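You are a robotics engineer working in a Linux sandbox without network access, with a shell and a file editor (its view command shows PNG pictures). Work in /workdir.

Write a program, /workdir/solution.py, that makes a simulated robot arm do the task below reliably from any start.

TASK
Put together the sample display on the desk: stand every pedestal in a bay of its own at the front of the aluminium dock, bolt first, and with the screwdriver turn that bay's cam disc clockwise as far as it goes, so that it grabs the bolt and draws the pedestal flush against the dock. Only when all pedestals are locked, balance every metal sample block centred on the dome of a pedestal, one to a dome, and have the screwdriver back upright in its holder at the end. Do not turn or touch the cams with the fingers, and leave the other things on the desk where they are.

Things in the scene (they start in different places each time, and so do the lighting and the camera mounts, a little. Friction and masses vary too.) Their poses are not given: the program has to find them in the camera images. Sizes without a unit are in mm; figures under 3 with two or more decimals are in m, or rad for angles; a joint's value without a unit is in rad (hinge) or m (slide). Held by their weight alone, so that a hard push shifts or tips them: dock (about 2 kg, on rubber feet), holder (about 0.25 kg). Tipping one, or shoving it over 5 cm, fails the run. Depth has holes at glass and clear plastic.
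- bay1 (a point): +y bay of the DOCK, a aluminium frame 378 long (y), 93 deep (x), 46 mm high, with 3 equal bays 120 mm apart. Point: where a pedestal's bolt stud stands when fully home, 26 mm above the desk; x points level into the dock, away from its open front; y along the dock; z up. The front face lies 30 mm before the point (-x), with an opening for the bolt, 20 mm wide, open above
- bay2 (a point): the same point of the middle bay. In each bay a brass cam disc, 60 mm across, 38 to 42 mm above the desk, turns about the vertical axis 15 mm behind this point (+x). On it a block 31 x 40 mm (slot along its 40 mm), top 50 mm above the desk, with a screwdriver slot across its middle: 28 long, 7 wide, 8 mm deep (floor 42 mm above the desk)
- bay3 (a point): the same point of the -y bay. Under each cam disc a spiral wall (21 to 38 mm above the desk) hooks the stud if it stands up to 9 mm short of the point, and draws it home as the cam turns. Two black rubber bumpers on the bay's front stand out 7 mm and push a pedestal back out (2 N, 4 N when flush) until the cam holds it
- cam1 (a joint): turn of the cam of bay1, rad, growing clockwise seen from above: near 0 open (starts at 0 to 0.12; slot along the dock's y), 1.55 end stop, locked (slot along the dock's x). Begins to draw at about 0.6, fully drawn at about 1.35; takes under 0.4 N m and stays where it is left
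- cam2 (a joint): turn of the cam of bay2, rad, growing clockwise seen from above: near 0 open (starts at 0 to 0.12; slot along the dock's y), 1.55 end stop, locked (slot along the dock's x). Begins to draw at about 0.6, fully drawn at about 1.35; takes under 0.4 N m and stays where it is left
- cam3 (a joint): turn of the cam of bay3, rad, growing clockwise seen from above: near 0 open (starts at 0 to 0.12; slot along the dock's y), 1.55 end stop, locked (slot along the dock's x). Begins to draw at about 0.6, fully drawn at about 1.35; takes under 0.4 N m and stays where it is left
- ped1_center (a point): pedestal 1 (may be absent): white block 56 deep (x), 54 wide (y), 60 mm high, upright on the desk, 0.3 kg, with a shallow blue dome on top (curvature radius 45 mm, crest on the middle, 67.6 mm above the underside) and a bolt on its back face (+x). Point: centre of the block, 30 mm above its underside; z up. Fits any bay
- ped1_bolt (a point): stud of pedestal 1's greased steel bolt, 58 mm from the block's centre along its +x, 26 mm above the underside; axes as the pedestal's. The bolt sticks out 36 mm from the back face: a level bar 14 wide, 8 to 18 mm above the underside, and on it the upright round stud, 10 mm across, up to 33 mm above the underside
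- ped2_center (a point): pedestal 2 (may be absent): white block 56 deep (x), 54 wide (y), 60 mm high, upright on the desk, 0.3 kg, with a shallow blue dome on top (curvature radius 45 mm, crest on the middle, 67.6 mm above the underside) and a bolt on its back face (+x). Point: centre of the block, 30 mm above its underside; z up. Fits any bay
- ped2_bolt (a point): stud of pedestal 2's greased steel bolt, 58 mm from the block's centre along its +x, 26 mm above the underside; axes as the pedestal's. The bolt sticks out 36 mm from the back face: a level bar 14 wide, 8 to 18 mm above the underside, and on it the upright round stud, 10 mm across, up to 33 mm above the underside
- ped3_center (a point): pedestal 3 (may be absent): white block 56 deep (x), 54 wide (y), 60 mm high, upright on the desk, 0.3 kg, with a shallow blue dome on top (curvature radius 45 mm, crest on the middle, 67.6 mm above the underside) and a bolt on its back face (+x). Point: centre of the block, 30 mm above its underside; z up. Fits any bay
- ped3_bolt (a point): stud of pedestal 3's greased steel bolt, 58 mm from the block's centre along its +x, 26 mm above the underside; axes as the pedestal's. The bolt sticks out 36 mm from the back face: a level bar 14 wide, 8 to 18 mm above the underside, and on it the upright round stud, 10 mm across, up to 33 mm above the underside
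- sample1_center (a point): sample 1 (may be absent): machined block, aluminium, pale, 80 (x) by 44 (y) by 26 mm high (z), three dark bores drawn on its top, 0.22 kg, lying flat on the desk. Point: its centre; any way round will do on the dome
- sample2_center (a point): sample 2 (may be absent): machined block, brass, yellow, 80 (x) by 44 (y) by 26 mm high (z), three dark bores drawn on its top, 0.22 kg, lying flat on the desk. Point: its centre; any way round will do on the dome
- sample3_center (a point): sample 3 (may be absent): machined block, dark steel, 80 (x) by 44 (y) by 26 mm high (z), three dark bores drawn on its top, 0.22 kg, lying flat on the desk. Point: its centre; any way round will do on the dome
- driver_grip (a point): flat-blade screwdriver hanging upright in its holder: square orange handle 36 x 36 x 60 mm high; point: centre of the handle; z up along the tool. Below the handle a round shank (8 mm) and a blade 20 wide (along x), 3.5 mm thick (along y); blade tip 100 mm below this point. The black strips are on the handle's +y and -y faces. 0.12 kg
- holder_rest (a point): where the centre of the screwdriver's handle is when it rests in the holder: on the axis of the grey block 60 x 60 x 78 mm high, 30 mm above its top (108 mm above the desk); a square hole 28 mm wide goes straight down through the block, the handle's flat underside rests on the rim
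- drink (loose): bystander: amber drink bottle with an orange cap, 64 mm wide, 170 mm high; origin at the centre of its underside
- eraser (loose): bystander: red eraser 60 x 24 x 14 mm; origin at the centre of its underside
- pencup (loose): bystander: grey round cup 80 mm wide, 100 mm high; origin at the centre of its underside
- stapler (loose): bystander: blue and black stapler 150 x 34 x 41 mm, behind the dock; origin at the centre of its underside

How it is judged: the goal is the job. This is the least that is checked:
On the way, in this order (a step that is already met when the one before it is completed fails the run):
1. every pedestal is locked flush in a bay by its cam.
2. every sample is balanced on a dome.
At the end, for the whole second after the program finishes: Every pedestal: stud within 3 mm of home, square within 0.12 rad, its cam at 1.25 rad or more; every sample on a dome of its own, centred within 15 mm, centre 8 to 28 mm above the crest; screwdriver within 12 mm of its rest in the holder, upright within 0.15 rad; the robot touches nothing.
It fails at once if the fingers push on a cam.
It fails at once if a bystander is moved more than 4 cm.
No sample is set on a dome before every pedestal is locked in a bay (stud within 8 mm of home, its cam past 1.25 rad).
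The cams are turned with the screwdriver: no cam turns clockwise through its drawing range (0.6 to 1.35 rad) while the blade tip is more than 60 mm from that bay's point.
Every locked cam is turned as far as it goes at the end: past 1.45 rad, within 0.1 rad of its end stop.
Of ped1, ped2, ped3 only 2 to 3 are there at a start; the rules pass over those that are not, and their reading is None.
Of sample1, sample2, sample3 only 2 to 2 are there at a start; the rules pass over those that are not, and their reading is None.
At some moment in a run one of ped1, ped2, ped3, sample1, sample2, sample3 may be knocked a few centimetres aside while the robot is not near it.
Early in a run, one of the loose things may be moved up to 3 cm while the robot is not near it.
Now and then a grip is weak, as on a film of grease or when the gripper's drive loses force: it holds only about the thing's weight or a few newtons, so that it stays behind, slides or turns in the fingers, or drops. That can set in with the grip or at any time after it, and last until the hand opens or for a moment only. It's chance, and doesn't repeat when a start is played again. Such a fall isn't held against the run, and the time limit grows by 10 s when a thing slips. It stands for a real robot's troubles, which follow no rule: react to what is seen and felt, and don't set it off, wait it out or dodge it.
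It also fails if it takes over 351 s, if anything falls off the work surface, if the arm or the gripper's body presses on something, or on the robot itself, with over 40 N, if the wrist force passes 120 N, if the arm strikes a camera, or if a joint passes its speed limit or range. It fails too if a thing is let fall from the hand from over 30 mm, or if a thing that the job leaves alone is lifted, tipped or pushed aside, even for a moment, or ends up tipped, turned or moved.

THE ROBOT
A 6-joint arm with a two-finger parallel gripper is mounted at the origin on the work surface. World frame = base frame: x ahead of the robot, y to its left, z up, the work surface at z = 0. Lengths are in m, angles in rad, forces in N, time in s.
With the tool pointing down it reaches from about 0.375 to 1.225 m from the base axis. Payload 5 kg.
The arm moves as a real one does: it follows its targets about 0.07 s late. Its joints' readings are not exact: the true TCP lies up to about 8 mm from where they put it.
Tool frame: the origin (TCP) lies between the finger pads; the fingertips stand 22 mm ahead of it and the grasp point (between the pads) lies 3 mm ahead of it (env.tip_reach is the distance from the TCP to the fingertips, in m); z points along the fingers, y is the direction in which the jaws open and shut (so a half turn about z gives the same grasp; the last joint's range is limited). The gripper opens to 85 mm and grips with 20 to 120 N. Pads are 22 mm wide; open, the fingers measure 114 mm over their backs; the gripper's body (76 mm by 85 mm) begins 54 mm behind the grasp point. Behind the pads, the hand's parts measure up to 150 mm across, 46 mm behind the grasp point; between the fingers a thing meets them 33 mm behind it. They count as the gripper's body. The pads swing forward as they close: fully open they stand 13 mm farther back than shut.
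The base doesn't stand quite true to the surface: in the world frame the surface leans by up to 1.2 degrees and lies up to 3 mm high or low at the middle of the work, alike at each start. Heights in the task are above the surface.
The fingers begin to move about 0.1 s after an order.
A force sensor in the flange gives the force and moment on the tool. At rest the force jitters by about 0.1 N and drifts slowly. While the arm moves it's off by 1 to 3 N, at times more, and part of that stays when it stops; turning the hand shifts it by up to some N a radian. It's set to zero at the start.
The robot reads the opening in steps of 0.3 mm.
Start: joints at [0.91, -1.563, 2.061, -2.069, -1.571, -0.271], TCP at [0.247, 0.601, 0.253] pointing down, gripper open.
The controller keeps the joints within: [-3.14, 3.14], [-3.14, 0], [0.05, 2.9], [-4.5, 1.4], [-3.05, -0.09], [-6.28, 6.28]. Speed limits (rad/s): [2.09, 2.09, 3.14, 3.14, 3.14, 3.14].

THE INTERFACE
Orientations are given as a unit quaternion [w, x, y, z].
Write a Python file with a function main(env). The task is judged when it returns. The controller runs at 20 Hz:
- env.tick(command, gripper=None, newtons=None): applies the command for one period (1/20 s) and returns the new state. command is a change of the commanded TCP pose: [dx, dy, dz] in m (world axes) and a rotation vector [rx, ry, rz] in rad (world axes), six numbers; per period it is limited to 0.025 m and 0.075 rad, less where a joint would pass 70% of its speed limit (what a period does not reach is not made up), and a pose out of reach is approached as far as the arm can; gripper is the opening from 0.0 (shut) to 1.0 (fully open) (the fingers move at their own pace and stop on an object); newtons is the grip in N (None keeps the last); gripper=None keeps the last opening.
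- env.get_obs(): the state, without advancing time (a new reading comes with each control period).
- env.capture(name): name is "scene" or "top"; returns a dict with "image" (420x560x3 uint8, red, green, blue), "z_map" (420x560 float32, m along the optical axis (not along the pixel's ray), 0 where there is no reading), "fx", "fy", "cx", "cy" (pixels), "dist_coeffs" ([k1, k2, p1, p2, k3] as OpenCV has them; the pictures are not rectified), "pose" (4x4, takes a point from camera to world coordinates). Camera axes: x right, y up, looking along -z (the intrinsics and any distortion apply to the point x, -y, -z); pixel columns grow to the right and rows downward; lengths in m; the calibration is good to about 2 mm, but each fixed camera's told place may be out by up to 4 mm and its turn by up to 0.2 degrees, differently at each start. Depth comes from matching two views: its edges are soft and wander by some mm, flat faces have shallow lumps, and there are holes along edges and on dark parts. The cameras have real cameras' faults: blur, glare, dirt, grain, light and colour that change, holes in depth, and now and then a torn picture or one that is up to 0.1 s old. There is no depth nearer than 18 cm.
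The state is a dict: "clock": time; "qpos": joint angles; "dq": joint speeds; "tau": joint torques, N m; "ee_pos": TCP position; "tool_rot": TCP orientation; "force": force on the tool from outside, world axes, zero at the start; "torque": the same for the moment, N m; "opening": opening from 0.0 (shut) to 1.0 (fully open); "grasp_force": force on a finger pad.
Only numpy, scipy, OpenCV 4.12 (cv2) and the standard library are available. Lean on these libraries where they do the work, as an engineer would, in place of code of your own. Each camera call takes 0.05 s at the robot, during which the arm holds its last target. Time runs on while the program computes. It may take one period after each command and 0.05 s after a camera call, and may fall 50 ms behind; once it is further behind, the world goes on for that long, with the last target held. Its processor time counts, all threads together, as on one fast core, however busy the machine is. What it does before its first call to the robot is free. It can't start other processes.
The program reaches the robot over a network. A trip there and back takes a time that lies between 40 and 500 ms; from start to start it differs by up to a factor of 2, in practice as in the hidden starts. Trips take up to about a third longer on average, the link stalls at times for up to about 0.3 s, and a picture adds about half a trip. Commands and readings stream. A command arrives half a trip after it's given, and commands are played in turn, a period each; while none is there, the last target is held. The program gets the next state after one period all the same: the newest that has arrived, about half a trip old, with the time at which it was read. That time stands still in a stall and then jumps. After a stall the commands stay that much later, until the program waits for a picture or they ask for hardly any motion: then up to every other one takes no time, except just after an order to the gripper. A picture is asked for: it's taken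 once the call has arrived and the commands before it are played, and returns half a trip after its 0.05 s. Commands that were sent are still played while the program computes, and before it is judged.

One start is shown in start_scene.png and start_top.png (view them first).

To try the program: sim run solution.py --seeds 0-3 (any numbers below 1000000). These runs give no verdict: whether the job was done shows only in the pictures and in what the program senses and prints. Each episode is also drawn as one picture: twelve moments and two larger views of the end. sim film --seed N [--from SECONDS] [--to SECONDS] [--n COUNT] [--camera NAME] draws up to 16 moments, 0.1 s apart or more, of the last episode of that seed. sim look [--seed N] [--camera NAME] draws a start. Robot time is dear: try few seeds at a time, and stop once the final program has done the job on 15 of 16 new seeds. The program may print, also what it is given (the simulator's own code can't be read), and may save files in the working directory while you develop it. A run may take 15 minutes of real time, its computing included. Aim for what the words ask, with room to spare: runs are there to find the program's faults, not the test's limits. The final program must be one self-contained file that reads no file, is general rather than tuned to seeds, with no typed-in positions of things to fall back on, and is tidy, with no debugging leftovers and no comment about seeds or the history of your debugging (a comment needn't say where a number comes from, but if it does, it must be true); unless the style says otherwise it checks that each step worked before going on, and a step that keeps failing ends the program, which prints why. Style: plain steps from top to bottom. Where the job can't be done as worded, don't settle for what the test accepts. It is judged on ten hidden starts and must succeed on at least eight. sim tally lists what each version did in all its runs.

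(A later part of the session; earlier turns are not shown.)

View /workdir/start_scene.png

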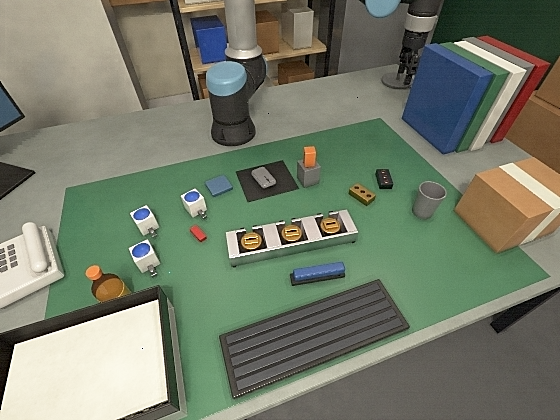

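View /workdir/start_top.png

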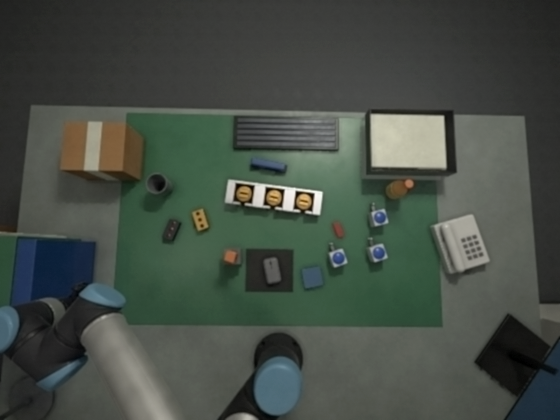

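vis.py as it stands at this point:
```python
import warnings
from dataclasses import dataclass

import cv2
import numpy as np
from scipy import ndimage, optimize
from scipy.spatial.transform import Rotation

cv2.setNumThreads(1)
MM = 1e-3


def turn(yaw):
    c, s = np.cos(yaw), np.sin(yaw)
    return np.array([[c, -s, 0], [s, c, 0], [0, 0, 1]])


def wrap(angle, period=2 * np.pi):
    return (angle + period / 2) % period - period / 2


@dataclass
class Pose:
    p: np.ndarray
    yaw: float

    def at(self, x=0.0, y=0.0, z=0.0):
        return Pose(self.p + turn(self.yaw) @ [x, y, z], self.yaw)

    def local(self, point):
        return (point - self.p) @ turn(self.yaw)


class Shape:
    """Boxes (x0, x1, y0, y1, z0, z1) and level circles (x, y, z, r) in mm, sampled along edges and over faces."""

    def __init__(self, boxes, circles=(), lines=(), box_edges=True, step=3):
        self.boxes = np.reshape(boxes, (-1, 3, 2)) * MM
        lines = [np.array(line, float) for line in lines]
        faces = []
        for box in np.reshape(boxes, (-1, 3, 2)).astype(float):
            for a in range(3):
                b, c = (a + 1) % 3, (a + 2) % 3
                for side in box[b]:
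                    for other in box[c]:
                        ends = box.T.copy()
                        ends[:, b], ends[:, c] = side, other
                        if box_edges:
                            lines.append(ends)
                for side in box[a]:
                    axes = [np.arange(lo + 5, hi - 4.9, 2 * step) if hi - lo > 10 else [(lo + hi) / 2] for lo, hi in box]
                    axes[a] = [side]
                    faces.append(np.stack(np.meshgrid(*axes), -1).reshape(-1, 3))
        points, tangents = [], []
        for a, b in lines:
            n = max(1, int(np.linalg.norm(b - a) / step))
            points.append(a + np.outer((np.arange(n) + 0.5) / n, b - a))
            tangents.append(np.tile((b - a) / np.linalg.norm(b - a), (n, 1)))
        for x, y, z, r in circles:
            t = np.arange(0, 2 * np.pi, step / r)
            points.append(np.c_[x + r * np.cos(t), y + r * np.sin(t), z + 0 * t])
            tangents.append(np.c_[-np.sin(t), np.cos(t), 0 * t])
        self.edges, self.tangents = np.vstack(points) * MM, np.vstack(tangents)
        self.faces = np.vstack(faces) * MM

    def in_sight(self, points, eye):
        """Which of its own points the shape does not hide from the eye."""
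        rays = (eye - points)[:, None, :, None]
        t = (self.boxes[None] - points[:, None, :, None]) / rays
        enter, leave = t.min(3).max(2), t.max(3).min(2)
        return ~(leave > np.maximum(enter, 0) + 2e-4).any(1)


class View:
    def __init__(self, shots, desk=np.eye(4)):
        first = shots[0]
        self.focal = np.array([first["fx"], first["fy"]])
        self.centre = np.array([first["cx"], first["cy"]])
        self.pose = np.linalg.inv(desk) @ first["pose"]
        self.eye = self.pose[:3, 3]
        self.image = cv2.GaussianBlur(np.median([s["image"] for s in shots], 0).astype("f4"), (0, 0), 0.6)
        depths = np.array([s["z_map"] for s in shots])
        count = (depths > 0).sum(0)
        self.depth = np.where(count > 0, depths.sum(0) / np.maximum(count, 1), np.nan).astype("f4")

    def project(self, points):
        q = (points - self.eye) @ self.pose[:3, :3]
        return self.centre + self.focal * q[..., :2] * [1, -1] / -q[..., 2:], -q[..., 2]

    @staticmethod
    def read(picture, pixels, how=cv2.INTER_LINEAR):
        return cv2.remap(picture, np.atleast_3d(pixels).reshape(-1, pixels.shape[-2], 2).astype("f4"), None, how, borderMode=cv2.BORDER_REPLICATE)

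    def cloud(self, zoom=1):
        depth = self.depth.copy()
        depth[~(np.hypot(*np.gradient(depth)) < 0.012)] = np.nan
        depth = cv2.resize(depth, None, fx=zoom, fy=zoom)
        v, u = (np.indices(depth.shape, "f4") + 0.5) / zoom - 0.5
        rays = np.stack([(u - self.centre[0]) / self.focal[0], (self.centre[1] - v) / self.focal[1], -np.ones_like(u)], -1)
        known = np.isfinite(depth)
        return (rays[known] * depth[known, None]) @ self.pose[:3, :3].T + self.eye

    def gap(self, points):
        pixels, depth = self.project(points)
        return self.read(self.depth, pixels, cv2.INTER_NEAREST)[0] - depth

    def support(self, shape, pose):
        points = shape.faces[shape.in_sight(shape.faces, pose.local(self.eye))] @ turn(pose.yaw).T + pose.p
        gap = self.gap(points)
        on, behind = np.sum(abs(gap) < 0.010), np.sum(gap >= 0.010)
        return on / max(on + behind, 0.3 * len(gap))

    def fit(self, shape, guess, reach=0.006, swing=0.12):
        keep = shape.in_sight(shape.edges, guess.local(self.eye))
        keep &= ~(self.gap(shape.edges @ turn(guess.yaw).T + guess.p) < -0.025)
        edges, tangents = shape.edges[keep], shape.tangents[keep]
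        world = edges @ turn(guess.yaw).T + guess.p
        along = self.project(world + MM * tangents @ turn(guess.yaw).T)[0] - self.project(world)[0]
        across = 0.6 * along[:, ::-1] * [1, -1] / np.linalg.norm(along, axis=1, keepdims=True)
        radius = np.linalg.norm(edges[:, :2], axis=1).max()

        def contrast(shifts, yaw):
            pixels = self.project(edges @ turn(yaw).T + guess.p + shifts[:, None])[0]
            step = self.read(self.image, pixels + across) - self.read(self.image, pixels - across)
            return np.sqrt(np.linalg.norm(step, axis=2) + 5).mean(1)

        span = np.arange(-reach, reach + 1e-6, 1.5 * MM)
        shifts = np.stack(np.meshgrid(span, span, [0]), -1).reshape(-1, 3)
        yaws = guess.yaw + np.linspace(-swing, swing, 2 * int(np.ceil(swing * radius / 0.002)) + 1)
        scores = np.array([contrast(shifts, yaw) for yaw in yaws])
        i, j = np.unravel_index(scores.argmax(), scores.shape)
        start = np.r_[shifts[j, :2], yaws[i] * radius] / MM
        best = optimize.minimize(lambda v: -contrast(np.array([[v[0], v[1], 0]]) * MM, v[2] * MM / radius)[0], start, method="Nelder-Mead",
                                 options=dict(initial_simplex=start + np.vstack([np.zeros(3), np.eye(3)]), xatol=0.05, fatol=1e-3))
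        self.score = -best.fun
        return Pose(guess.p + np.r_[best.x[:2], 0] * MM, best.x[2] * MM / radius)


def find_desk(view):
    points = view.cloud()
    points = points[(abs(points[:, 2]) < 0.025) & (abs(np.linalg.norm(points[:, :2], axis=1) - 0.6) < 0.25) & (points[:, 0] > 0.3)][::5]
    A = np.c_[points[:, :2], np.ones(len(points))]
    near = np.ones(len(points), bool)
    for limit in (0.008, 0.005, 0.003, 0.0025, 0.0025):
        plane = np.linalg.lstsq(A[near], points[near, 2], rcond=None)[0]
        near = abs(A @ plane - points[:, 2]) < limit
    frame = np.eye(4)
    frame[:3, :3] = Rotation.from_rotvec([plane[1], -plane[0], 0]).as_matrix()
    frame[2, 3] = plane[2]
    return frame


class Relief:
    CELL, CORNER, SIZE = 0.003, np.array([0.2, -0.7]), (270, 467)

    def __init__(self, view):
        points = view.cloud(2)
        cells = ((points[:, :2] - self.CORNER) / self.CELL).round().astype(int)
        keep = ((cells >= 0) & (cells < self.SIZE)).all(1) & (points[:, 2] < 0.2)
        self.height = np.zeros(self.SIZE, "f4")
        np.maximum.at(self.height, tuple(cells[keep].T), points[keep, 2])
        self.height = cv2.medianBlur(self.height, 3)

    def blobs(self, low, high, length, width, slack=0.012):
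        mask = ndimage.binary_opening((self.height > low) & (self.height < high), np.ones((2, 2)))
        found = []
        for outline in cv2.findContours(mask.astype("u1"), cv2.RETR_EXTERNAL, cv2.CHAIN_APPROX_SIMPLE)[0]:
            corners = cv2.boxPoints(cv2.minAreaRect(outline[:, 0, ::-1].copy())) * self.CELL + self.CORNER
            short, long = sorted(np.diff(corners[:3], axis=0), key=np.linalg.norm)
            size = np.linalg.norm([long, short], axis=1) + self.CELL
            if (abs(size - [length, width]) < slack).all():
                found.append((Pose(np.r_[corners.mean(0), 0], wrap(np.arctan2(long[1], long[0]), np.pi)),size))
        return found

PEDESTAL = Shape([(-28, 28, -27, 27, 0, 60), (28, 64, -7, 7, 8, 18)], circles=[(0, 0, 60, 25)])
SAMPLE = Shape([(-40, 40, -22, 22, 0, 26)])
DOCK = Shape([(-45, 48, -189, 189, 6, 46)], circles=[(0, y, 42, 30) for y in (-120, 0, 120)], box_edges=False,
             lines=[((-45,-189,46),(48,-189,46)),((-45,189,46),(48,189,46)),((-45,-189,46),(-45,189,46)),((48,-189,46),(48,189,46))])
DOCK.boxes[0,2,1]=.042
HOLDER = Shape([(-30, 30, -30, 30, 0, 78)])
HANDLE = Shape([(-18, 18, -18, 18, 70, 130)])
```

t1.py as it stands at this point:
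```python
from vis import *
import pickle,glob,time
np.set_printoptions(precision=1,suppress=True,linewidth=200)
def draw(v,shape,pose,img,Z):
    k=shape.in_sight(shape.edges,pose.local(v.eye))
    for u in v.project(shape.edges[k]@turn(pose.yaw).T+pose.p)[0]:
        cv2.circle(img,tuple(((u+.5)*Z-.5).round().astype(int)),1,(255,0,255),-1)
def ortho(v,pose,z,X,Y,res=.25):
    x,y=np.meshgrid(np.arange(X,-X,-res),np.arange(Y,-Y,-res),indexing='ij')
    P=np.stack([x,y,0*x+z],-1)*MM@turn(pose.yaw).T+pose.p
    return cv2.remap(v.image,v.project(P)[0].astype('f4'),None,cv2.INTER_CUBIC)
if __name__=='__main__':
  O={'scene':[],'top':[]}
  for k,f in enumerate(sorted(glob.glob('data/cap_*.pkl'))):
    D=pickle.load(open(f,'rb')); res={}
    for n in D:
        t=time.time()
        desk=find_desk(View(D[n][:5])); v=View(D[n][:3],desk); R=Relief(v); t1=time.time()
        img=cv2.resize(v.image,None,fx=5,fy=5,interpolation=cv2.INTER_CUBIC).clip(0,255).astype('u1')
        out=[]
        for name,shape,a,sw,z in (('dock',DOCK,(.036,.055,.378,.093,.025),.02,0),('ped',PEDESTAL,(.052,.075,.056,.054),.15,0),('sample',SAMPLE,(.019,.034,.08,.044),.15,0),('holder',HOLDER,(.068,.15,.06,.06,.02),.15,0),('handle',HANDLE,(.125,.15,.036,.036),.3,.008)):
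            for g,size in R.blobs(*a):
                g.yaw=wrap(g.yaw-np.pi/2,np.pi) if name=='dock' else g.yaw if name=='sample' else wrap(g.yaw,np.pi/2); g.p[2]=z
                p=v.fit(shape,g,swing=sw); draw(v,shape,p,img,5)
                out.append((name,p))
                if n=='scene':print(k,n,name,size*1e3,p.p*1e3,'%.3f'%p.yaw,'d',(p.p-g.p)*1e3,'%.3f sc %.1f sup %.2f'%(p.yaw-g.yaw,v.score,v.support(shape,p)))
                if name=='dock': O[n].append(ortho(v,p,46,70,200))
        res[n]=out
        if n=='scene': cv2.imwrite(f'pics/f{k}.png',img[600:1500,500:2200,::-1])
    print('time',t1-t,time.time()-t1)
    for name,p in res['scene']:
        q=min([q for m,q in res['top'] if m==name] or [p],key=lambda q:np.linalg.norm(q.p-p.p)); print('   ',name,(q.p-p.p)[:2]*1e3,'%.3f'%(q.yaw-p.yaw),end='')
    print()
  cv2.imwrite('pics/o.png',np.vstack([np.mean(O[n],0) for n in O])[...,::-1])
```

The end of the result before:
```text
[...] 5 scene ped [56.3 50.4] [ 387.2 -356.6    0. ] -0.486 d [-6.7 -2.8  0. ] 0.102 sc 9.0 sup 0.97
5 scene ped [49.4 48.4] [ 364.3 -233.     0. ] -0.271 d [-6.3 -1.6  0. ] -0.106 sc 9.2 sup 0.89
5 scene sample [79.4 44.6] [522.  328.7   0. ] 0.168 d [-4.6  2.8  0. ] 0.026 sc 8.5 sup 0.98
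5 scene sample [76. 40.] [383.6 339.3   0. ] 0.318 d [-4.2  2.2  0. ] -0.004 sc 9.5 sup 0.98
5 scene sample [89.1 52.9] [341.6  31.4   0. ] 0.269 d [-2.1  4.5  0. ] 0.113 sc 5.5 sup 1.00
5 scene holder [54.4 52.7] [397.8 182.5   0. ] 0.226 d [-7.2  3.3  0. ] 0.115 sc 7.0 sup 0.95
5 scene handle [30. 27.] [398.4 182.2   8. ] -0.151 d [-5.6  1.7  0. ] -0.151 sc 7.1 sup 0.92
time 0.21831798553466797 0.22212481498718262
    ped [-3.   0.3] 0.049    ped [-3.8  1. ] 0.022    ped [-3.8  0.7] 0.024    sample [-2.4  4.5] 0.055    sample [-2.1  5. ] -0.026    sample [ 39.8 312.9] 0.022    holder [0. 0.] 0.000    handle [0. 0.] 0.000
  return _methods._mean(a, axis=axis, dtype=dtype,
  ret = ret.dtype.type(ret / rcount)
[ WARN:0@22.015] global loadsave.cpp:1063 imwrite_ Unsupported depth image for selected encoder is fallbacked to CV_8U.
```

```bash
cd /workdir; python3 - <<'E'
s=open('vis.py').read()
s=s.replace("def blobs(self, low, high, length, width, slack=0.012):","def blobs(self, low, high, length, width, slack=0.012, bridge=1):")
s=s.replace("        found = []\n","        mask = ndimage.binary_closing(mask, np.ones((bridge, bridge)))\n        found = []\n")
open('vis.py','w').write(s)
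s=open('t1.py').read()
s=s.replace(".093,.025)",".093,.025,7)").replace("if n=='scene':print","if name=='dock':print")
open('t1.py','w').write(s)
E
python3 t1.py | cut -c1-150
```

View /workdir/pics/o.png

```text
0 scene dock [373.5  97.4] [617.9  31.5   0. ] 0.127 d [-3.8  2.   0. ] 0.007 sc 11.4 sup 0.75
time 0.20788240432739258 5.38435435295105
    dock [0. 0.] 0.000    ped [-7.2  3. ] -0.031    ped [-7.   3.3] 0.053    sample [-6.3  9.1] 0.008    sample [-4.   8.9] 0.022    sample [ 50.8 323
1 scene dock [372.5  96.1] [595.3 -21.9   0. ] 0.022 d [-1.8  1.2  0. ] 0.002 sc 10.9 sup 0.76
time 0.2877073287963867 1.5135481357574463
    dock [0. 0.] 0.000    ped [ 1.5 -6.3] 0.064    ped [ 0.2 -5.5] -0.028    ped [-1.5 -5.7] 0.049    sample [1.  1.2] 0.010    sample [-0.4 -0.3] 0.0
2 scene dock [377.1  99.1] [620.3 -19.9   0. ] -0.137 d [-1.9  0.3  0. ] -0.005 sc 12.0 sup 0.76
time 0.210129976272583 0.1991586685180664
    dock [0. 0.] 0.000    ped [ 4.3 -0.6] 0.035    ped [ 3.8 -0.4] -0.004    sample [6.1 4.2] -0.004    sample [-0.9  6.7] 0.026    sample [ 67.5 296.
3 scene dock [374.2  98.5] [603.2 -14.7   0. ] -0.116 d [-1.4  1.2  0. ] -0.001 sc 11.9 sup 0.78
time 0.20295977592468262 0.3046300411224365
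    dock [0. 0.] 0.000    ped [ 6.3 -5.1] 0.035    ped [ 5.5 -3.6] 0.003    sample [ 4.3 -3.7] 0.030    sample [ 4.4 -0.5] 0.005    holder [0. 0.] 0.0
4 scene dock [378.4  98.5] [633.2  -0.9   0. ] -0.116 d [-2.8  1.2  0. ] 0.004 sc 11.4 sup 0.75
time 0.19139933586120605 0.2651946544647217
    dock [0. 0.] 0.000    ped [-2.2 -3.6] 0.049    ped [-2.6 -2.3] 0.002    ped [-1.9 -2.9] -0.012    sample [ 2.  -0.4] 0.009    sample [ 3.1 -5.3] 0
5 scene dock [375.4  98.1] [631.2  19.7   0. ] -0.058 d [-2.9  1.1  0. ] 0.005 sc 12.4 sup 0.76
time 0.20256829261779785 0.2096107006072998
    dock [0. 0.] 0.000    ped [-3.   0.3] 0.049    ped [-3.8  1. ] 0.022    ped [-3.8  0.7] 0.024    sample [-2.4  4.5] 0.055    sample [-2.1  5. ] -0
numpy/_core/fromnumeric.py:3860: RuntimeWarning: Mean of empty slice.
  return _methods._mean(a, axis=axis, dtype=dtype,
numpy/_core/_methods.py:144: RuntimeWarning: invalid value encountered in scalar divide
  ret = ret.dtype.type(ret / rcount)
Traceback (most recent call last):
  File "/workdir/t1.py", line 34, in <module>
    cv2.imwrite('pics/o.png',np.vstack([np.mean(O[n],0) for n in O])[...,::-1])
                             ~~~~~~~~~^^^^^^^^^^^^^^^^^^^^^^^^^^^^^^
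ValueError: all the input arrays must have same number of dimensions, but the array at index 0 has 3 dimension(s) and the array at index 1 has 2 dimension(s)
```

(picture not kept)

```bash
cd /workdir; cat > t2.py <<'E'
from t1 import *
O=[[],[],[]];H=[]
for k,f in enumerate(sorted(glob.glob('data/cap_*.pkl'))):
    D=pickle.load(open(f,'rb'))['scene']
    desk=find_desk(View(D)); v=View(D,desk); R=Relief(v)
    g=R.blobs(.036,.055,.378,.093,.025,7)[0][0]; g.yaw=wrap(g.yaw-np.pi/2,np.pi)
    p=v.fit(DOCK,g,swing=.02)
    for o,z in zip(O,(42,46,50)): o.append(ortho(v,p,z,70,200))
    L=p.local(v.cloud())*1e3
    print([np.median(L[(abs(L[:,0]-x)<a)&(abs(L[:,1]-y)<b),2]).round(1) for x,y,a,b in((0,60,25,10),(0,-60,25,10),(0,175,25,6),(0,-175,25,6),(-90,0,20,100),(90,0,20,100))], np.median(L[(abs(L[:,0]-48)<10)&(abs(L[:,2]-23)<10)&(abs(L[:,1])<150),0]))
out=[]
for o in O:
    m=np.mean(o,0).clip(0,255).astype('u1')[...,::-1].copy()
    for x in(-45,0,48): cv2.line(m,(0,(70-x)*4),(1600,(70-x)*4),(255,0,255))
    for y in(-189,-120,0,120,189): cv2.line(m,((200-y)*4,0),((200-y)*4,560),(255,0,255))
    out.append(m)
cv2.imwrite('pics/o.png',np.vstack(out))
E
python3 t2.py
```

View /workdir/pics/o.png

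```text
[np.float64(45.2), np.float64(46.5), np.float64(44.7), np.float64(46.0), np.float64(-0.1), np.float64(-0.3)] 47.767866521858906
[np.float64(45.2), np.float64(45.6), np.float64(45.9), np.float64(45.5), np.float64(-0.3), np.float64(0.2)] 46.71040859315214
[np.float64(46.0), np.float64(46.9), np.float64(46.1), np.float64(46.1), np.float64(0.1), np.float64(0.2)] 47.136353209029664
[np.float64(45.7), np.float64(46.3), np.float64(46.0), np.float64(46.7), np.float64(-0.5), np.float64(-0.0)] 46.98840771393669
[np.float64(46.1), np.float64(46.2), np.float64(45.1), np.float64(45.6), np.float64(0.6), np.float64(0.3)] 48.00374615910331
[np.float64(45.4), np.float64(45.5), np.float64(45.2), np.float64(45.6), np.float64(0.1), np.float64(0.0)] 47.321026019699204
```

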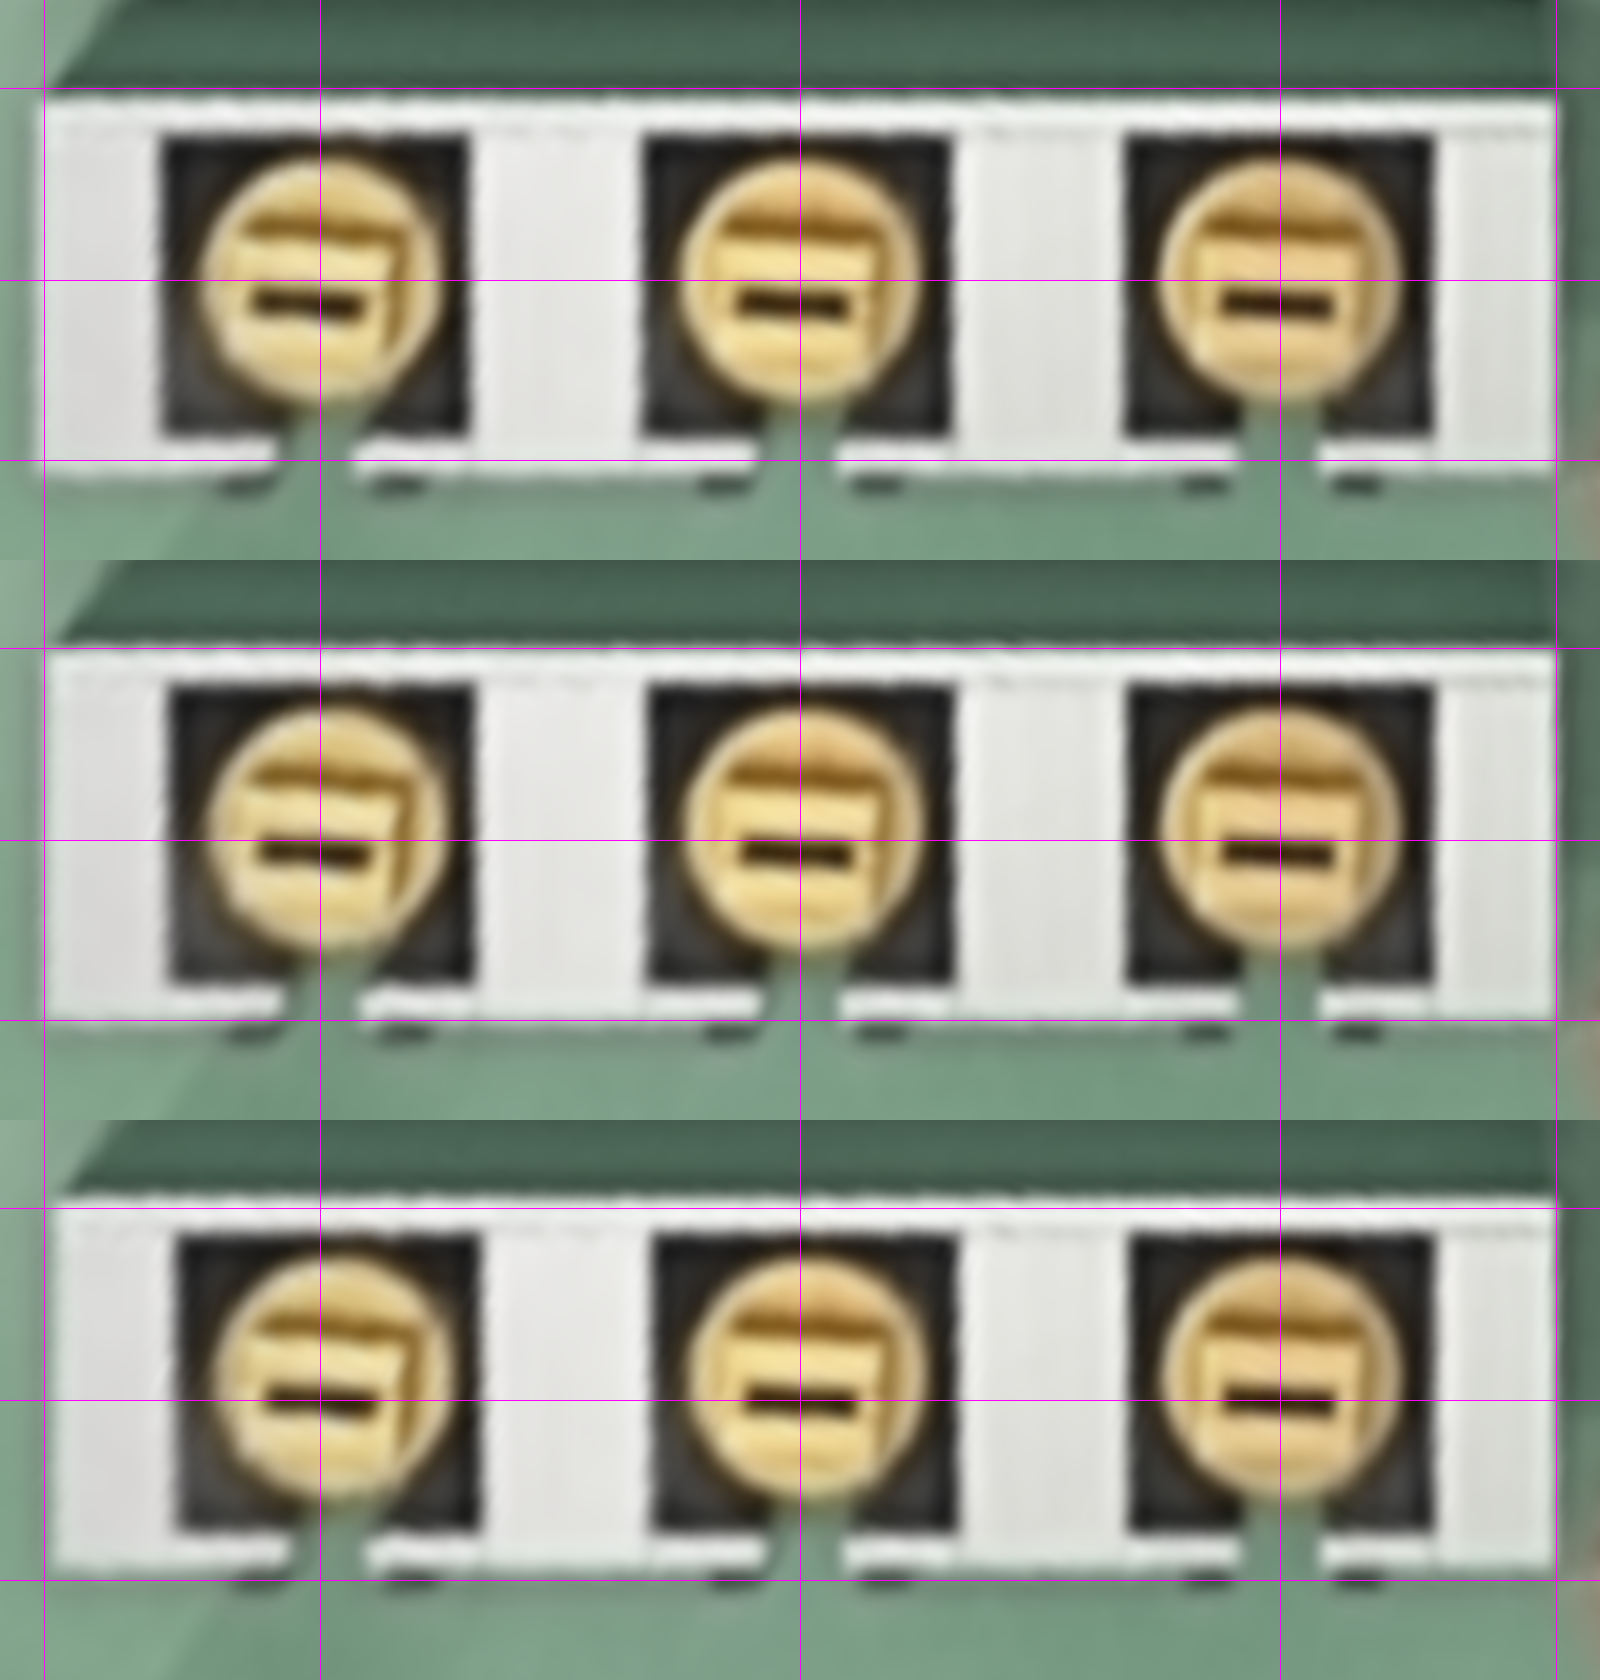

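```bash
cd /workdir; cat > logenv.py <<'E'

_main = main
class _Log:
    def __init__(s, env):
        s.env=env; s.tip_reach=env.tip_reach; s.ticks=[]; s.shots=[]; s.notes=[]
    def get_obs(s): return s.env.get_obs()
    def tick(s,c,gripper=None,newtons=None):
        o=s.env.tick(c,gripper,newtons); s.ticks.append((np.array(c),gripper,o)); return o
    def capture(s,n):
        c=s.env.capture(n); s.shots.append((s.env.get_obs()['clock'],n,c)); return c
def main(env):
    import pickle,time,traceback,builtins
    global print
    L=_Log(env); np.set_printoptions(precision=1,suppress=True,linewidth=200)
    def print(*a):
        t=env.get_obs()['clock']; L.notes.append((t,a)); builtins.print('%.1f'%t,*a)
    try: _main(L)
    except Exception: builtins.print(traceback.format_exc())
    f='/workdir/data/run_%d.pkl'%(time.time_ns()//1000%10**11)
    builtins.print(f,len(L.shots),'shots')
    pickle.dump((L.ticks,L.shots,L.notes),open(f,'wb'))
E
python3 - <<'E'
s=open('vis.py').read()
i=s.index("DOCK = Shape"); j=s.index("HOLDER =")
s=s[:i]+'''def outline(z, *corners):
    return [((*a, z), (*b, z)) for a, b in zip(corners, corners[1:])]
BAYS=(120,0,-120)
DOCK = Shape([(-45, 48, -189, 189, 6, 42)], circles=[(0, y, 42, 30) for y in BAYS], box_edges=False,
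             lines=outline(46,(-45,130),(-45,189),(48,189),(48,-189),(-45,-189),(-45,-130))+outline(46,(-45,10),(-45,110))+outline(46,(-45,-10),(-45,-110))
             +[l for y in BAYS for l in outline(46,(-39,y+10),(-39,y+39),(37,y+39),(37,y-39),(-39,y-39),(-39,y-10))])
'''+s[j:]
open('vis.py','w').write(s)
E
cat > ex1.py <<'E'

DOWN=np.diag([1.,-1,-1])
class Arm:
    def __init__(s,env,desk):
        s.env=env; s.desk=desk; s.obs=env.get_obs(); s.p,s.R=s.read(); s.yaw=np.arctan2(s.R[1,0],s.R[0,0])
    def read(s):
        D=s.desk[:3,:3]
        return (s.obs['ee_pos']-s.desk[:3,3])@D, D.T@Rotation.from_quat(np.roll(s.obs['tool_rot'],-1)).as_matrix()
    def step(s,p,yaw,g=None,n=None):
        D=s.desk[:3,:3]; R=turn(yaw)@DOWN
        s.obs=s.env.tick(np.r_[D@(p-s.p),D@Rotation.from_matrix(R@s.R.T).as_rotvec()],g,n)
        s.p,s.R,s.yaw=np.array(p),R,yaw
    def wait(s,t,g=None,n=None):
        F=[]
        for i in range(int(t*20)): s.step(s.p,s.yaw,g,n); F.append(np.r_[s.obs['force'],s.obs['torque']])
        return np.mean(F[-4:],0)
    def move(s,p,yaw=None,v=.25):
        yaw=s.yaw if yaw is None else yaw; p=np.array(p); p0,y0=s.p,s.yaw; d=np.linalg.norm(p-p0)
        n=int(20*max(1.6*d/v,1.6*abs(yaw-y0)/1.0,np.sqrt(5*d/1.),.2))
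        for a in (1-np.cos(np.pi*np.arange(1,n+1)/n))/2: s.step(p0+a*(p-p0),y0+a*(yaw-y0))
    def feel(s,d,dist,v,lim):
        f0=s.wait(.5); d=np.array(d,float)
        for i in range(int(dist/v*20)):
            s.step(s.p+d*v/20,s.yaw)
            if np.linalg.norm(s.obs['force']-f0[:3])>lim: break
        f=s.wait(.5); print('feel',s.p*1e3,(s.read()[0]-s.p)*1e3,f[:3]-f0[:3],(f[3:]-f0[3:])*1e3)
def main(env):
    shots=[env.capture('scene') for i in range(3)]
    desk=find_desk(View(shots)); v=View(shots,desk); R=Relief(v)
    def look():
        print('err',(a.read()[0]-a.p)*1e3,'F',a.wait(.5),a.obs['opening']*85,a.obs['grasp_force']); return View([env.capture('scene') for i in range(2)],desk)
    g=R.blobs(.036,.055,.378,.093,.025,7)[0][0]; g.yaw=wrap(g.yaw-np.pi/2,np.pi); dock=v.fit(DOCK,g,swing=.02)
    g=max([b[0] for b in R.blobs(.052,.075,.056,.054)],key=lambda b:b.p[1]); g.yaw=wrap(g.yaw,np.pi/2); ped=v.fit(PEDESTAL,g,.009,.3)
    g=R.blobs(.125,.15,.036,.036)[0][0]; g.yaw=0; g.p[2]=.008; h=v.fit(HANDLE,g,.009,.5)
    a=Arm(env,desk)
    a.move([*ped.p[:2],.25],ped.yaw); look(); a.move([*ped.p[:2],.1]); a.move([*ped.p[:2],.048],v=.1); a.wait(.5); a.wait(1.2,0,60)
    q=look().fit(PEDESTAL,ped,.009); print('ped',ped.p*1e3,q.p*1e3,ped.yaw*1e3,q.yaw*1e3)
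    a.move(a.p+[0,0,.06]); look()
    t=dock.at(-.045-.070,0); a.move([*t.p[:2],a.p[2]],t.yaw); a.move([*t.p[:2],.060],v=.1)
    a.feel([0,0,-1],.03,.01,6); a.move(a.p+[0,0,.002]); t.p[2]=a.p[2]-.048
    w=look(); q=w.fit(PEDESTAL,t,.012); print('held',(q.p-t.p)*1e3,(q.yaw-t.yaw)*1e3,'dock',(w.fit(DOCK,dock,.003,.01).p-dock.p)*1e3)
    off=q.p-t.p; a.move(a.p-off); a.feel(turn(dock.yaw)[:,0],.05,.01,8); print('in',dock.local(a.p+off)*1e3); look()
    a.move(a.p-turn(dock.yaw)[:,0]*.004); a.feel([0,0,-1],.01,.005,3); a.wait(1,1); a.move(a.p+[0,0,.18])
    q=look().fit(PEDESTAL,dock.at(-.078,0)); print('seated',dock.local(q.p)*1e3)
    a.move([*(h.p-off)[:2],.23],h.yaw); a.move([*a.p[:2],.116],v=.1); a.wait(.5); a.wait(1.3,0,100); look(); a.move(a.p+[0,0,.12],v=.1); look()
    t=dock.at(0,.06); a.move([*(t.p-off)[:2],a.p[2]],t.yaw+np.pi/2-np.pi); a.move([*a.p[:2],.116-.008+.046+.012],v=.1); look()
    a.feel([0,0,-1],.03,.008,5); z=a.p[2]; a.move(a.p+[0,0,.01]); look(); a.move(a.p,a.yaw+np.pi/2); look()
    a.move([*(dock.p-off)[:2],a.p[2]],dock.yaw+np.pi/2-.06); look(); a.feel([0,0,-1],.03,.008,5); print('dz',(a.p[2]-z)*1e3); look()
    if a.p[2]-z<0:
        a.move(a.p+[0,0,.0015]); f0=a.wait(.5)
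        for i in range(130):
            a.step(a.p,a.yaw-.015)
            if abs(a.obs['torque'][2]-f0[5])>.8 or np.linalg.norm(a.obs['force']-f0[:3])>25: break
        print('turned',a.yaw-dock.yaw); look(); a.move(a.p,a.yaw+.1)
    a.move(a.p+[0,0,.06]); look()
E
cat vis.py ex1.py logenv.py > dev.py; time sim run dev.py --seeds 1
```

```text
seed 1: ran (2.19 s, 0.29 s of it while the program computed)
  peaks (forces smoothed over 0.04 s; joint_speed as a share of its limit): {'wrist_N': 0.03, 'joint_speed': 0.0}
  printed:
    Traceback (most recent call last):
      File "/workdir/dev.py", line 257, in main
        try: _main(L)
             ~~~~~^^^
      File "/workdir/dev.py", line 219, in main
        g=R.blobs(.125,.15,.036,.036)[0][0]; g.yaw=0; g.p[2]=.008; h=v.fit(HANDLE,g,.009,.5)
          ~~~~~~~~~~~~~~~~~~~~~~~~~~~^^^
    IndexError: list index out of range
    
    /workdir/data/run_20136081811.pkl 3 shots
1 run

real	0m31.564s
user	0m0.039s
sys	0m0.004s
```

```bash
cd /workdir; sed -i 's/np.gradient(depth)) < 0.012/np.gradient(depth)) < 0.025/' vis.py; sed -i "s/if name=='dock':print/if n=='scene':print/; /o.png/d" t1.py; python3 t1.py | cut -c1-150|grep -v ^time;  sed -i 's/blobs(.125,.15,.036,.036)/blobs(.12,.15,.036,.036,.02)/' ex1.py; cat vis.py ex1.py logenv.py > dev.py; time sim run dev.py --seeds 1
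```

```text
0 scene dock [381.4 103.4] [618.7  31.3   0. ] 0.127 d [ 0.3 -0.5  0. ] 0.006 sc 12.0 sup 0.79
0 scene ped [57. 54.] [ 402.9 -382.6    0. ] -0.037 d [-1.1 -2.1  0. ] -0.037 sc 7.9 sup 0.96
0 scene ped [54.3 51.6] [ 376.7 -229.1    0. ] -0.092 d [-3.3  0.3  0. ] -0.008 sc 8.3 sup 0.75
0 scene sample [81. 51.] [496.9 431.8   0. ] 0.023 d [-3.1 -2.2  0. ] 0.023 sc 8.1 sup 0.96
0 scene sample [78. 51.] [393.6 348.5   0. ] -0.020 d [-2.9  1.5  0. ] -0.020 sc 8.7 sup 0.98
0 scene holder [78. 75.] [655.3 469.8   0. ] 0.194 d [-6.7  4.3  0. ] 0.194 sc 4.0 sup 0.65
0 scene holder [59.9 59. ] [419.6 204.6   0. ] -0.295 d [-2.8  3.2  0. ] 0.026 sc 8.8 sup 0.92
0 scene handle [30. 27.] [420.4 204.2   8. ] -0.290 d [-4.6  2.7  0. ] -0.290 sc 9.3 sup 0.83
    dock [-5.4  7.3] 0.002    ped [-6.9  2.8] -0.026    ped [-7.   3.1] 0.051    sample [-6.4  9.1] 0.004    sample [-3.7  8.4] 0.010    holder [-248.
1 scene dock [378.4 101.4] [596.1 -22.    0. ] 0.022 d [ 1.7 -0.7  0. ] 0.002 sc 11.9 sup 0.81
1 scene ped [64.1 54.6] [ 538.1 -380.2    0. ] -0.339 d [-0.4 -2.   0. ] 0.019 sc 9.7 sup 0.99
1 scene ped [54. 51.] [ 403.9 -381.2    0. ] 0.037 d [-3.1 -0.7  0. ] 0.037 sc 9.7 sup 0.92
1 scene ped [56.7 55.3] [ 364.9 -229.6    0. ] 0.451 d [-3.1  0.9  0. ] -0.013 sc 9.5 sup 0.97
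1 scene sample [80.2 48.8] [530.5 336.1   0. ] -0.162 d [-0.6 -0.5  0. ] -0.020 sc 6.9 sup 0.97
1 scene sample [84.8 46.3] [393.  318.5   0. ] -0.110 d [ 2.5 -1.4  0. ] -0.005 sc 8.0 sup 0.90
1 scene holder [59.5 58.3] [428.  184.6   0. ] -0.107 d [-1.9  2.3  0. ] 0.090 sc 6.3 sup 0.93
1 scene handle [30. 27.] [427.9 185.2   8. ] 0.116 d [-3.1  4.7  0. ] 0.116 sc 7.9 sup 0.92
    dock [ 0.6 -1.9] -0.000    ped [ 2.3 -7.4] 0.066    ped [ 0.3 -5.6] -0.022    ped [-1.3 -6.3] 0.052    sample [0.8 1.4] 0.010    sample [ 0.  -0.4
2 scene dock [384.4 103.8] [621.1 -20.3   0. ] -0.136 d [ 0.5 -1.3  0. ] -0.001 sc 12.6 sup 0.80
2 scene ped [53.2 51. ] [ 397. -356.    0.] 0.228 d [-3.1 -0.   0. ] -0.017 sc 8.9 sup 0.98
2 scene ped [55.5 52.3] [ 391.  -212.7    0. ] -0.482 d [-2.4 -0.7  0. ] 0.077 sc 8.3 sup 0.91
2 scene sample [80.2 50.3] [538.6 327.1   0. ] 0.422 d [-0.8 -0.8  0. ] 0.017 sc 9.7 sup 0.99
2 scene sample [80.8 51.9] [396.3 320.9   0. ] 0.152 d [-1.   1.8  0. ] 0.034 sc 6.8 sup 0.96
2 scene holder [78. 75.] [649.  480.1   0. ] 0.165 d [-10.   11.6   0. ] 0.165 sc 5.9 sup 0.49
2 scene holder [60. 57.] [413.9 199.8   0. ] 0.025 d [-2.1  1.3  0. ] 0.025 sc 5.0 sup 0.95
2 scene handle [33. 30.] [411.  202.8   8. ] -0.275 d [-6.5  5.8  0. ] -0.275 sc 6.4 sup 0.93
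    dock [4.9 1.9] 0.001    ped [ 4.3 -0.5] 0.036    ped [ 3.7 -0.4] -0.005    sample [6.1 4.7] -0.012    sample [-0.9  6.9] 0.035    holder [-239.5 -
3 scene dock [381.7 103.2] [604.  -14.8   0. ] -0.116 d [ 1.8 -1.2  0. ] 0.001 sc 12.7 sup 0.81
3 scene ped [57.6 55.5] [ 537.1 -373.4    0. ] -0.335 d [-2.9  0.1  0. ] 0.014 sc 9.6 sup 0.99
3 scene ped [57.8 55.1] [ 391.9 -362.2    0. ] -0.429 d [-2.6  0.3  0. ] -0.010 sc 9.3 sup 0.97
3 scene sample [84.5 51. ] [514.8 435.1   0. ] -0.262 d [0.4 0.2 0. ] -0.017 sc 8.3 sup 0.98
3 scene sample [84. 51.] [388.8 336.    0. ] -0.034 d [1.3 1.  0. ] -0.034 sc 8.4 sup 1.00
3 scene holder [60. 51.] [422.8 210.2   0. ] 0.015 d [-5.2  2.7  0. ] 0.015 sc 6.2 sup 0.96
3 scene handle [35.  33.6] [422.5 210.2   8. ] 0.325 d [-5.8  2.6  0. ] 0.080 sc 8.1 sup 0.93
    dock [ 4.8 -1.2] 0.002    ped [ 7.  -5.4] 0.044    ped [ 5.6 -3.7] 0.010    sample [ 4.5 -3.7] 0.025    sample [ 4.7 -0.3] 0.003    holder [10.2 -
4 scene dock [384.5 105.1] [634.   -0.9   0. ] -0.117 d [ 1.5 -1.4  0. ] -0.002 sc 12.1 sup 0.80
4 scene ped [57. 54.] [ 533.7 -370.6    0. ] -0.032 d [-2.3  0.9  0. ] -0.032 sc 8.5 sup 0.93
4 scene ped [57. 54.] [ 403.  -368.9    0. ] -0.130 d [-5.5 -1.9  0. ] -0.130 sc 8.7 sup 0.98
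4 scene ped [55.4 55.2] [ 380.2 -231.9    0. ] -0.322 d [-5.9 -2.5  0. ] 0.073 sc 8.7 sup 0.96
4 scene sample [83.  52.4] [524.6 440.7   0. ] 0.141 d [ 0.8 -3.5  0. ] -0.056 sc 6.6 sup 0.99
4 scene sample [87. 48.] [399.8 348.7   0. ] -0.013 d [ 1.8 -2.8  0. ] -0.013 sc 6.7 sup 0.98
4 scene holder [74.5 46.5] [638.5 490.6   0. ] 0.673 d [-6.6  0.2  0. ] 0.124 sc 4.6 sup 0.38
4 scene holder [60. 57.] [399.9 189.8   0. ] -0.024 d [-5.6  4.8  0. ] -0.024 sc 6.7 sup 0.98
4 scene handle [33. 30.] [400.4 189.    8. ] -0.085 d [-5.1  4.   0. ] -0.085 sc 7.4 sup 0.94
    dock [-0.2 -2.2] -0.004    ped [ 1.7 -6.4] -0.158    ped [-2.1 -2.7] 0.016    ped [-2.1 -3. ] -0.018    sample [ 2.  -0.5] 0.002    sample [ 3.  -
5 scene dock [383.7 105.7] [631.8  19.4   0. ] -0.057 d [ 0.7 -0.4  0. ] -0.006 sc 13.2 sup 0.82
5 scene ped [58.7 55.9] [ 539.2 -361.5    0. ] 0.347 d [-2.  -1.1  0. ] -0.034 sc 9.4 sup 0.88
5 scene ped [55.3 54. ] [ 388.6 -355.8    0. ] -0.432 d [-4.6 -1.7  0. ] 0.032 sc 9.0 sup 0.97
5 scene ped [53.9 53. ] [ 364.4 -233.1    0. ] -0.276 d [-3.8 -1.   0. ] 0.016 sc 9.1 sup 0.91
5 scene sample [88.3 51.2] [522.1 328.7   0. ] 0.170 d [0.1 0.1 0. ] -0.027 sc 8.5 sup 0.98
5 scene sample [82.7 50.4] [383.4 339.2   0. ] 0.330 d [ 0.4 -1.8  0. ] 0.008 sc 9.5 sup 0.98
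5 scene holder [58.8 57.3] [397.2 182.3   0. ] 0.152 d [-4.4  2.1  0. ] 0.027 sc 7.1 sup 0.98
5 scene handle [36. 30.] [398.5 182.1   8. ] -0.146 d [-4.   1.6  0. ] -0.146 sc 7.1 sup 0.92
    dock [-2.2  2.1] -0.005    ped [-2.8 -0.1] 0.055    ped [-5.   0.3] -0.032    ped [-3.7  0.6] 0.028    sample [-2.5  4.5] 0.053    sample [-2.1  5
seed 1: ran (58.95 s, 0.77 s of it while the program computed)
  peaks (forces smoothed over 0.04 s; joint_speed as a share of its limit): {'wrist_N': 43.88, 'joint_speed': 0.38}
  printed:
    6.9 err [-0.4  2.4 -0. ] F [-4.4  0.8 -0.   0.   0.1 -0. ] 84.87359484777515 0.0
    11.3 err [ 0.3 -0.5  0.4] F [-4.8  0.6 10.2  0.4  0.1 -0. ] 52.74478922716627 62.60448217391968
    11.7 ped [ 376.6 -229.1    0. ] [ 371.1 -229.     0. ] -90.44077215209282 -30.400484525945966
    12.7 err [ -0.1   0.1 -16.6] F [-5.1  0.5 -3.2  0.   0.  -0. ] 52.74478922716627 63.394975662231445
    18.0 feel [504.7  16.7  46. ] [ 1.5 -0.5  1.4] [-9.8  3.8 43.7] [ 348.6 2853.4  -62.9]
    18.7 err [ 1.5 -0.5 -0.5] F [-4.4 -0.3 -2.9  0.   0.1 -0. ] 52.74478922716627 63.42307806015015
    19.2 held [-2.4  1.7  0. ] 16.76494868595216 dock [-0.   0.1  0. ]
    24.8 feel [550.7  20.6  48. ] [-0.8  0.  -0.4] [-11.3  -1.6   9.2] [-722.  3063.7 -259.3]
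    24.8 in [-71.  -0.  48.]
    25.3 err [-0.8  0.  -0.4] F [-15.6  -2.1   6.   -0.8   3.1  -0.3] 52.74478922716627 64.59770321846008
    27.2 feel [546.7  20.1  47. ] [ 0.3 -0.1  0.4] [-6.1  3.3 22.3] [ 696.1 1721.3  -19.3]
    29.9 err [  0.2  -0.  -13.9] F [-4.  -0.4 -0.4 -0.   0.1 -0. ] 84.87359484777515 0.0
    30.3 seated [-82.1   0.5   0. ]
    35.8 err [0.5 0.  0.4] F [-6.4  0.6  8.  -0.1  0.3 -0.1] 35.609426229508195 96.72181192785501
    38.6 err [-0.  -0.  -2.8] F [-4.7  0.2 -1.7 -0.   0.1 -0. ] 35.609426229508195 97.624248303473
    42.5 err [-0.2  0.   7.3] F [-6.7  5.2 -0.5  0.   0.1 -0.1] 35.609426229508195 97.61043805629015
    45.6 feel [613.5  89.1 152.8] [ 0.9 -0.1  1.1] [-3.3 -0.2 19.2] [ 220.4 1330.3   54.5]
    46.3 err [ 0.6 -0.1 -8.4] F [-6.9  5.4 -1.7  0.   0.1 -0.1] 35.609426229508195 97.75992756709456
    49.7 err [-0.1  0.  -0.1] F [-4.  -0.7 -1.8 -0.   0.1 -0. ] 35.609426229508195 97.65701293945312
    53.0 err [-0.2  0.9 -0.1] F [ 1.1  2.3 -0.8  0.   0.  -0. ] 35.609426229508195 97.66174977645278
    55.2 feel [621.1  29.6 156.8] [ 0.8 -0.2  1.1] [-4.   0.8 19.6] [ 420.1 1485.3  -11.1]
    55.2 dz 3.999999999999837
    55.7 err [ 0.8 -0.2  1.1] F [-2.9  3.3 18.6  0.4  1.5 -0. ] 35.609426229508195 99.24431350082159
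    57.1 err [ -0.1   0.  -17.9] F [ 1.   1.8 -0.9  0.   0.  -0. ] 35.609426229508195 97.76622606441379
    /workdir/data/run_20348854822.pkl 31 shots
seed 1 drawn, picture: /workdir/pics/film_8_1.png
1 run

real	2m11.404s
user	0m0.037s
sys	0m0.005s
```

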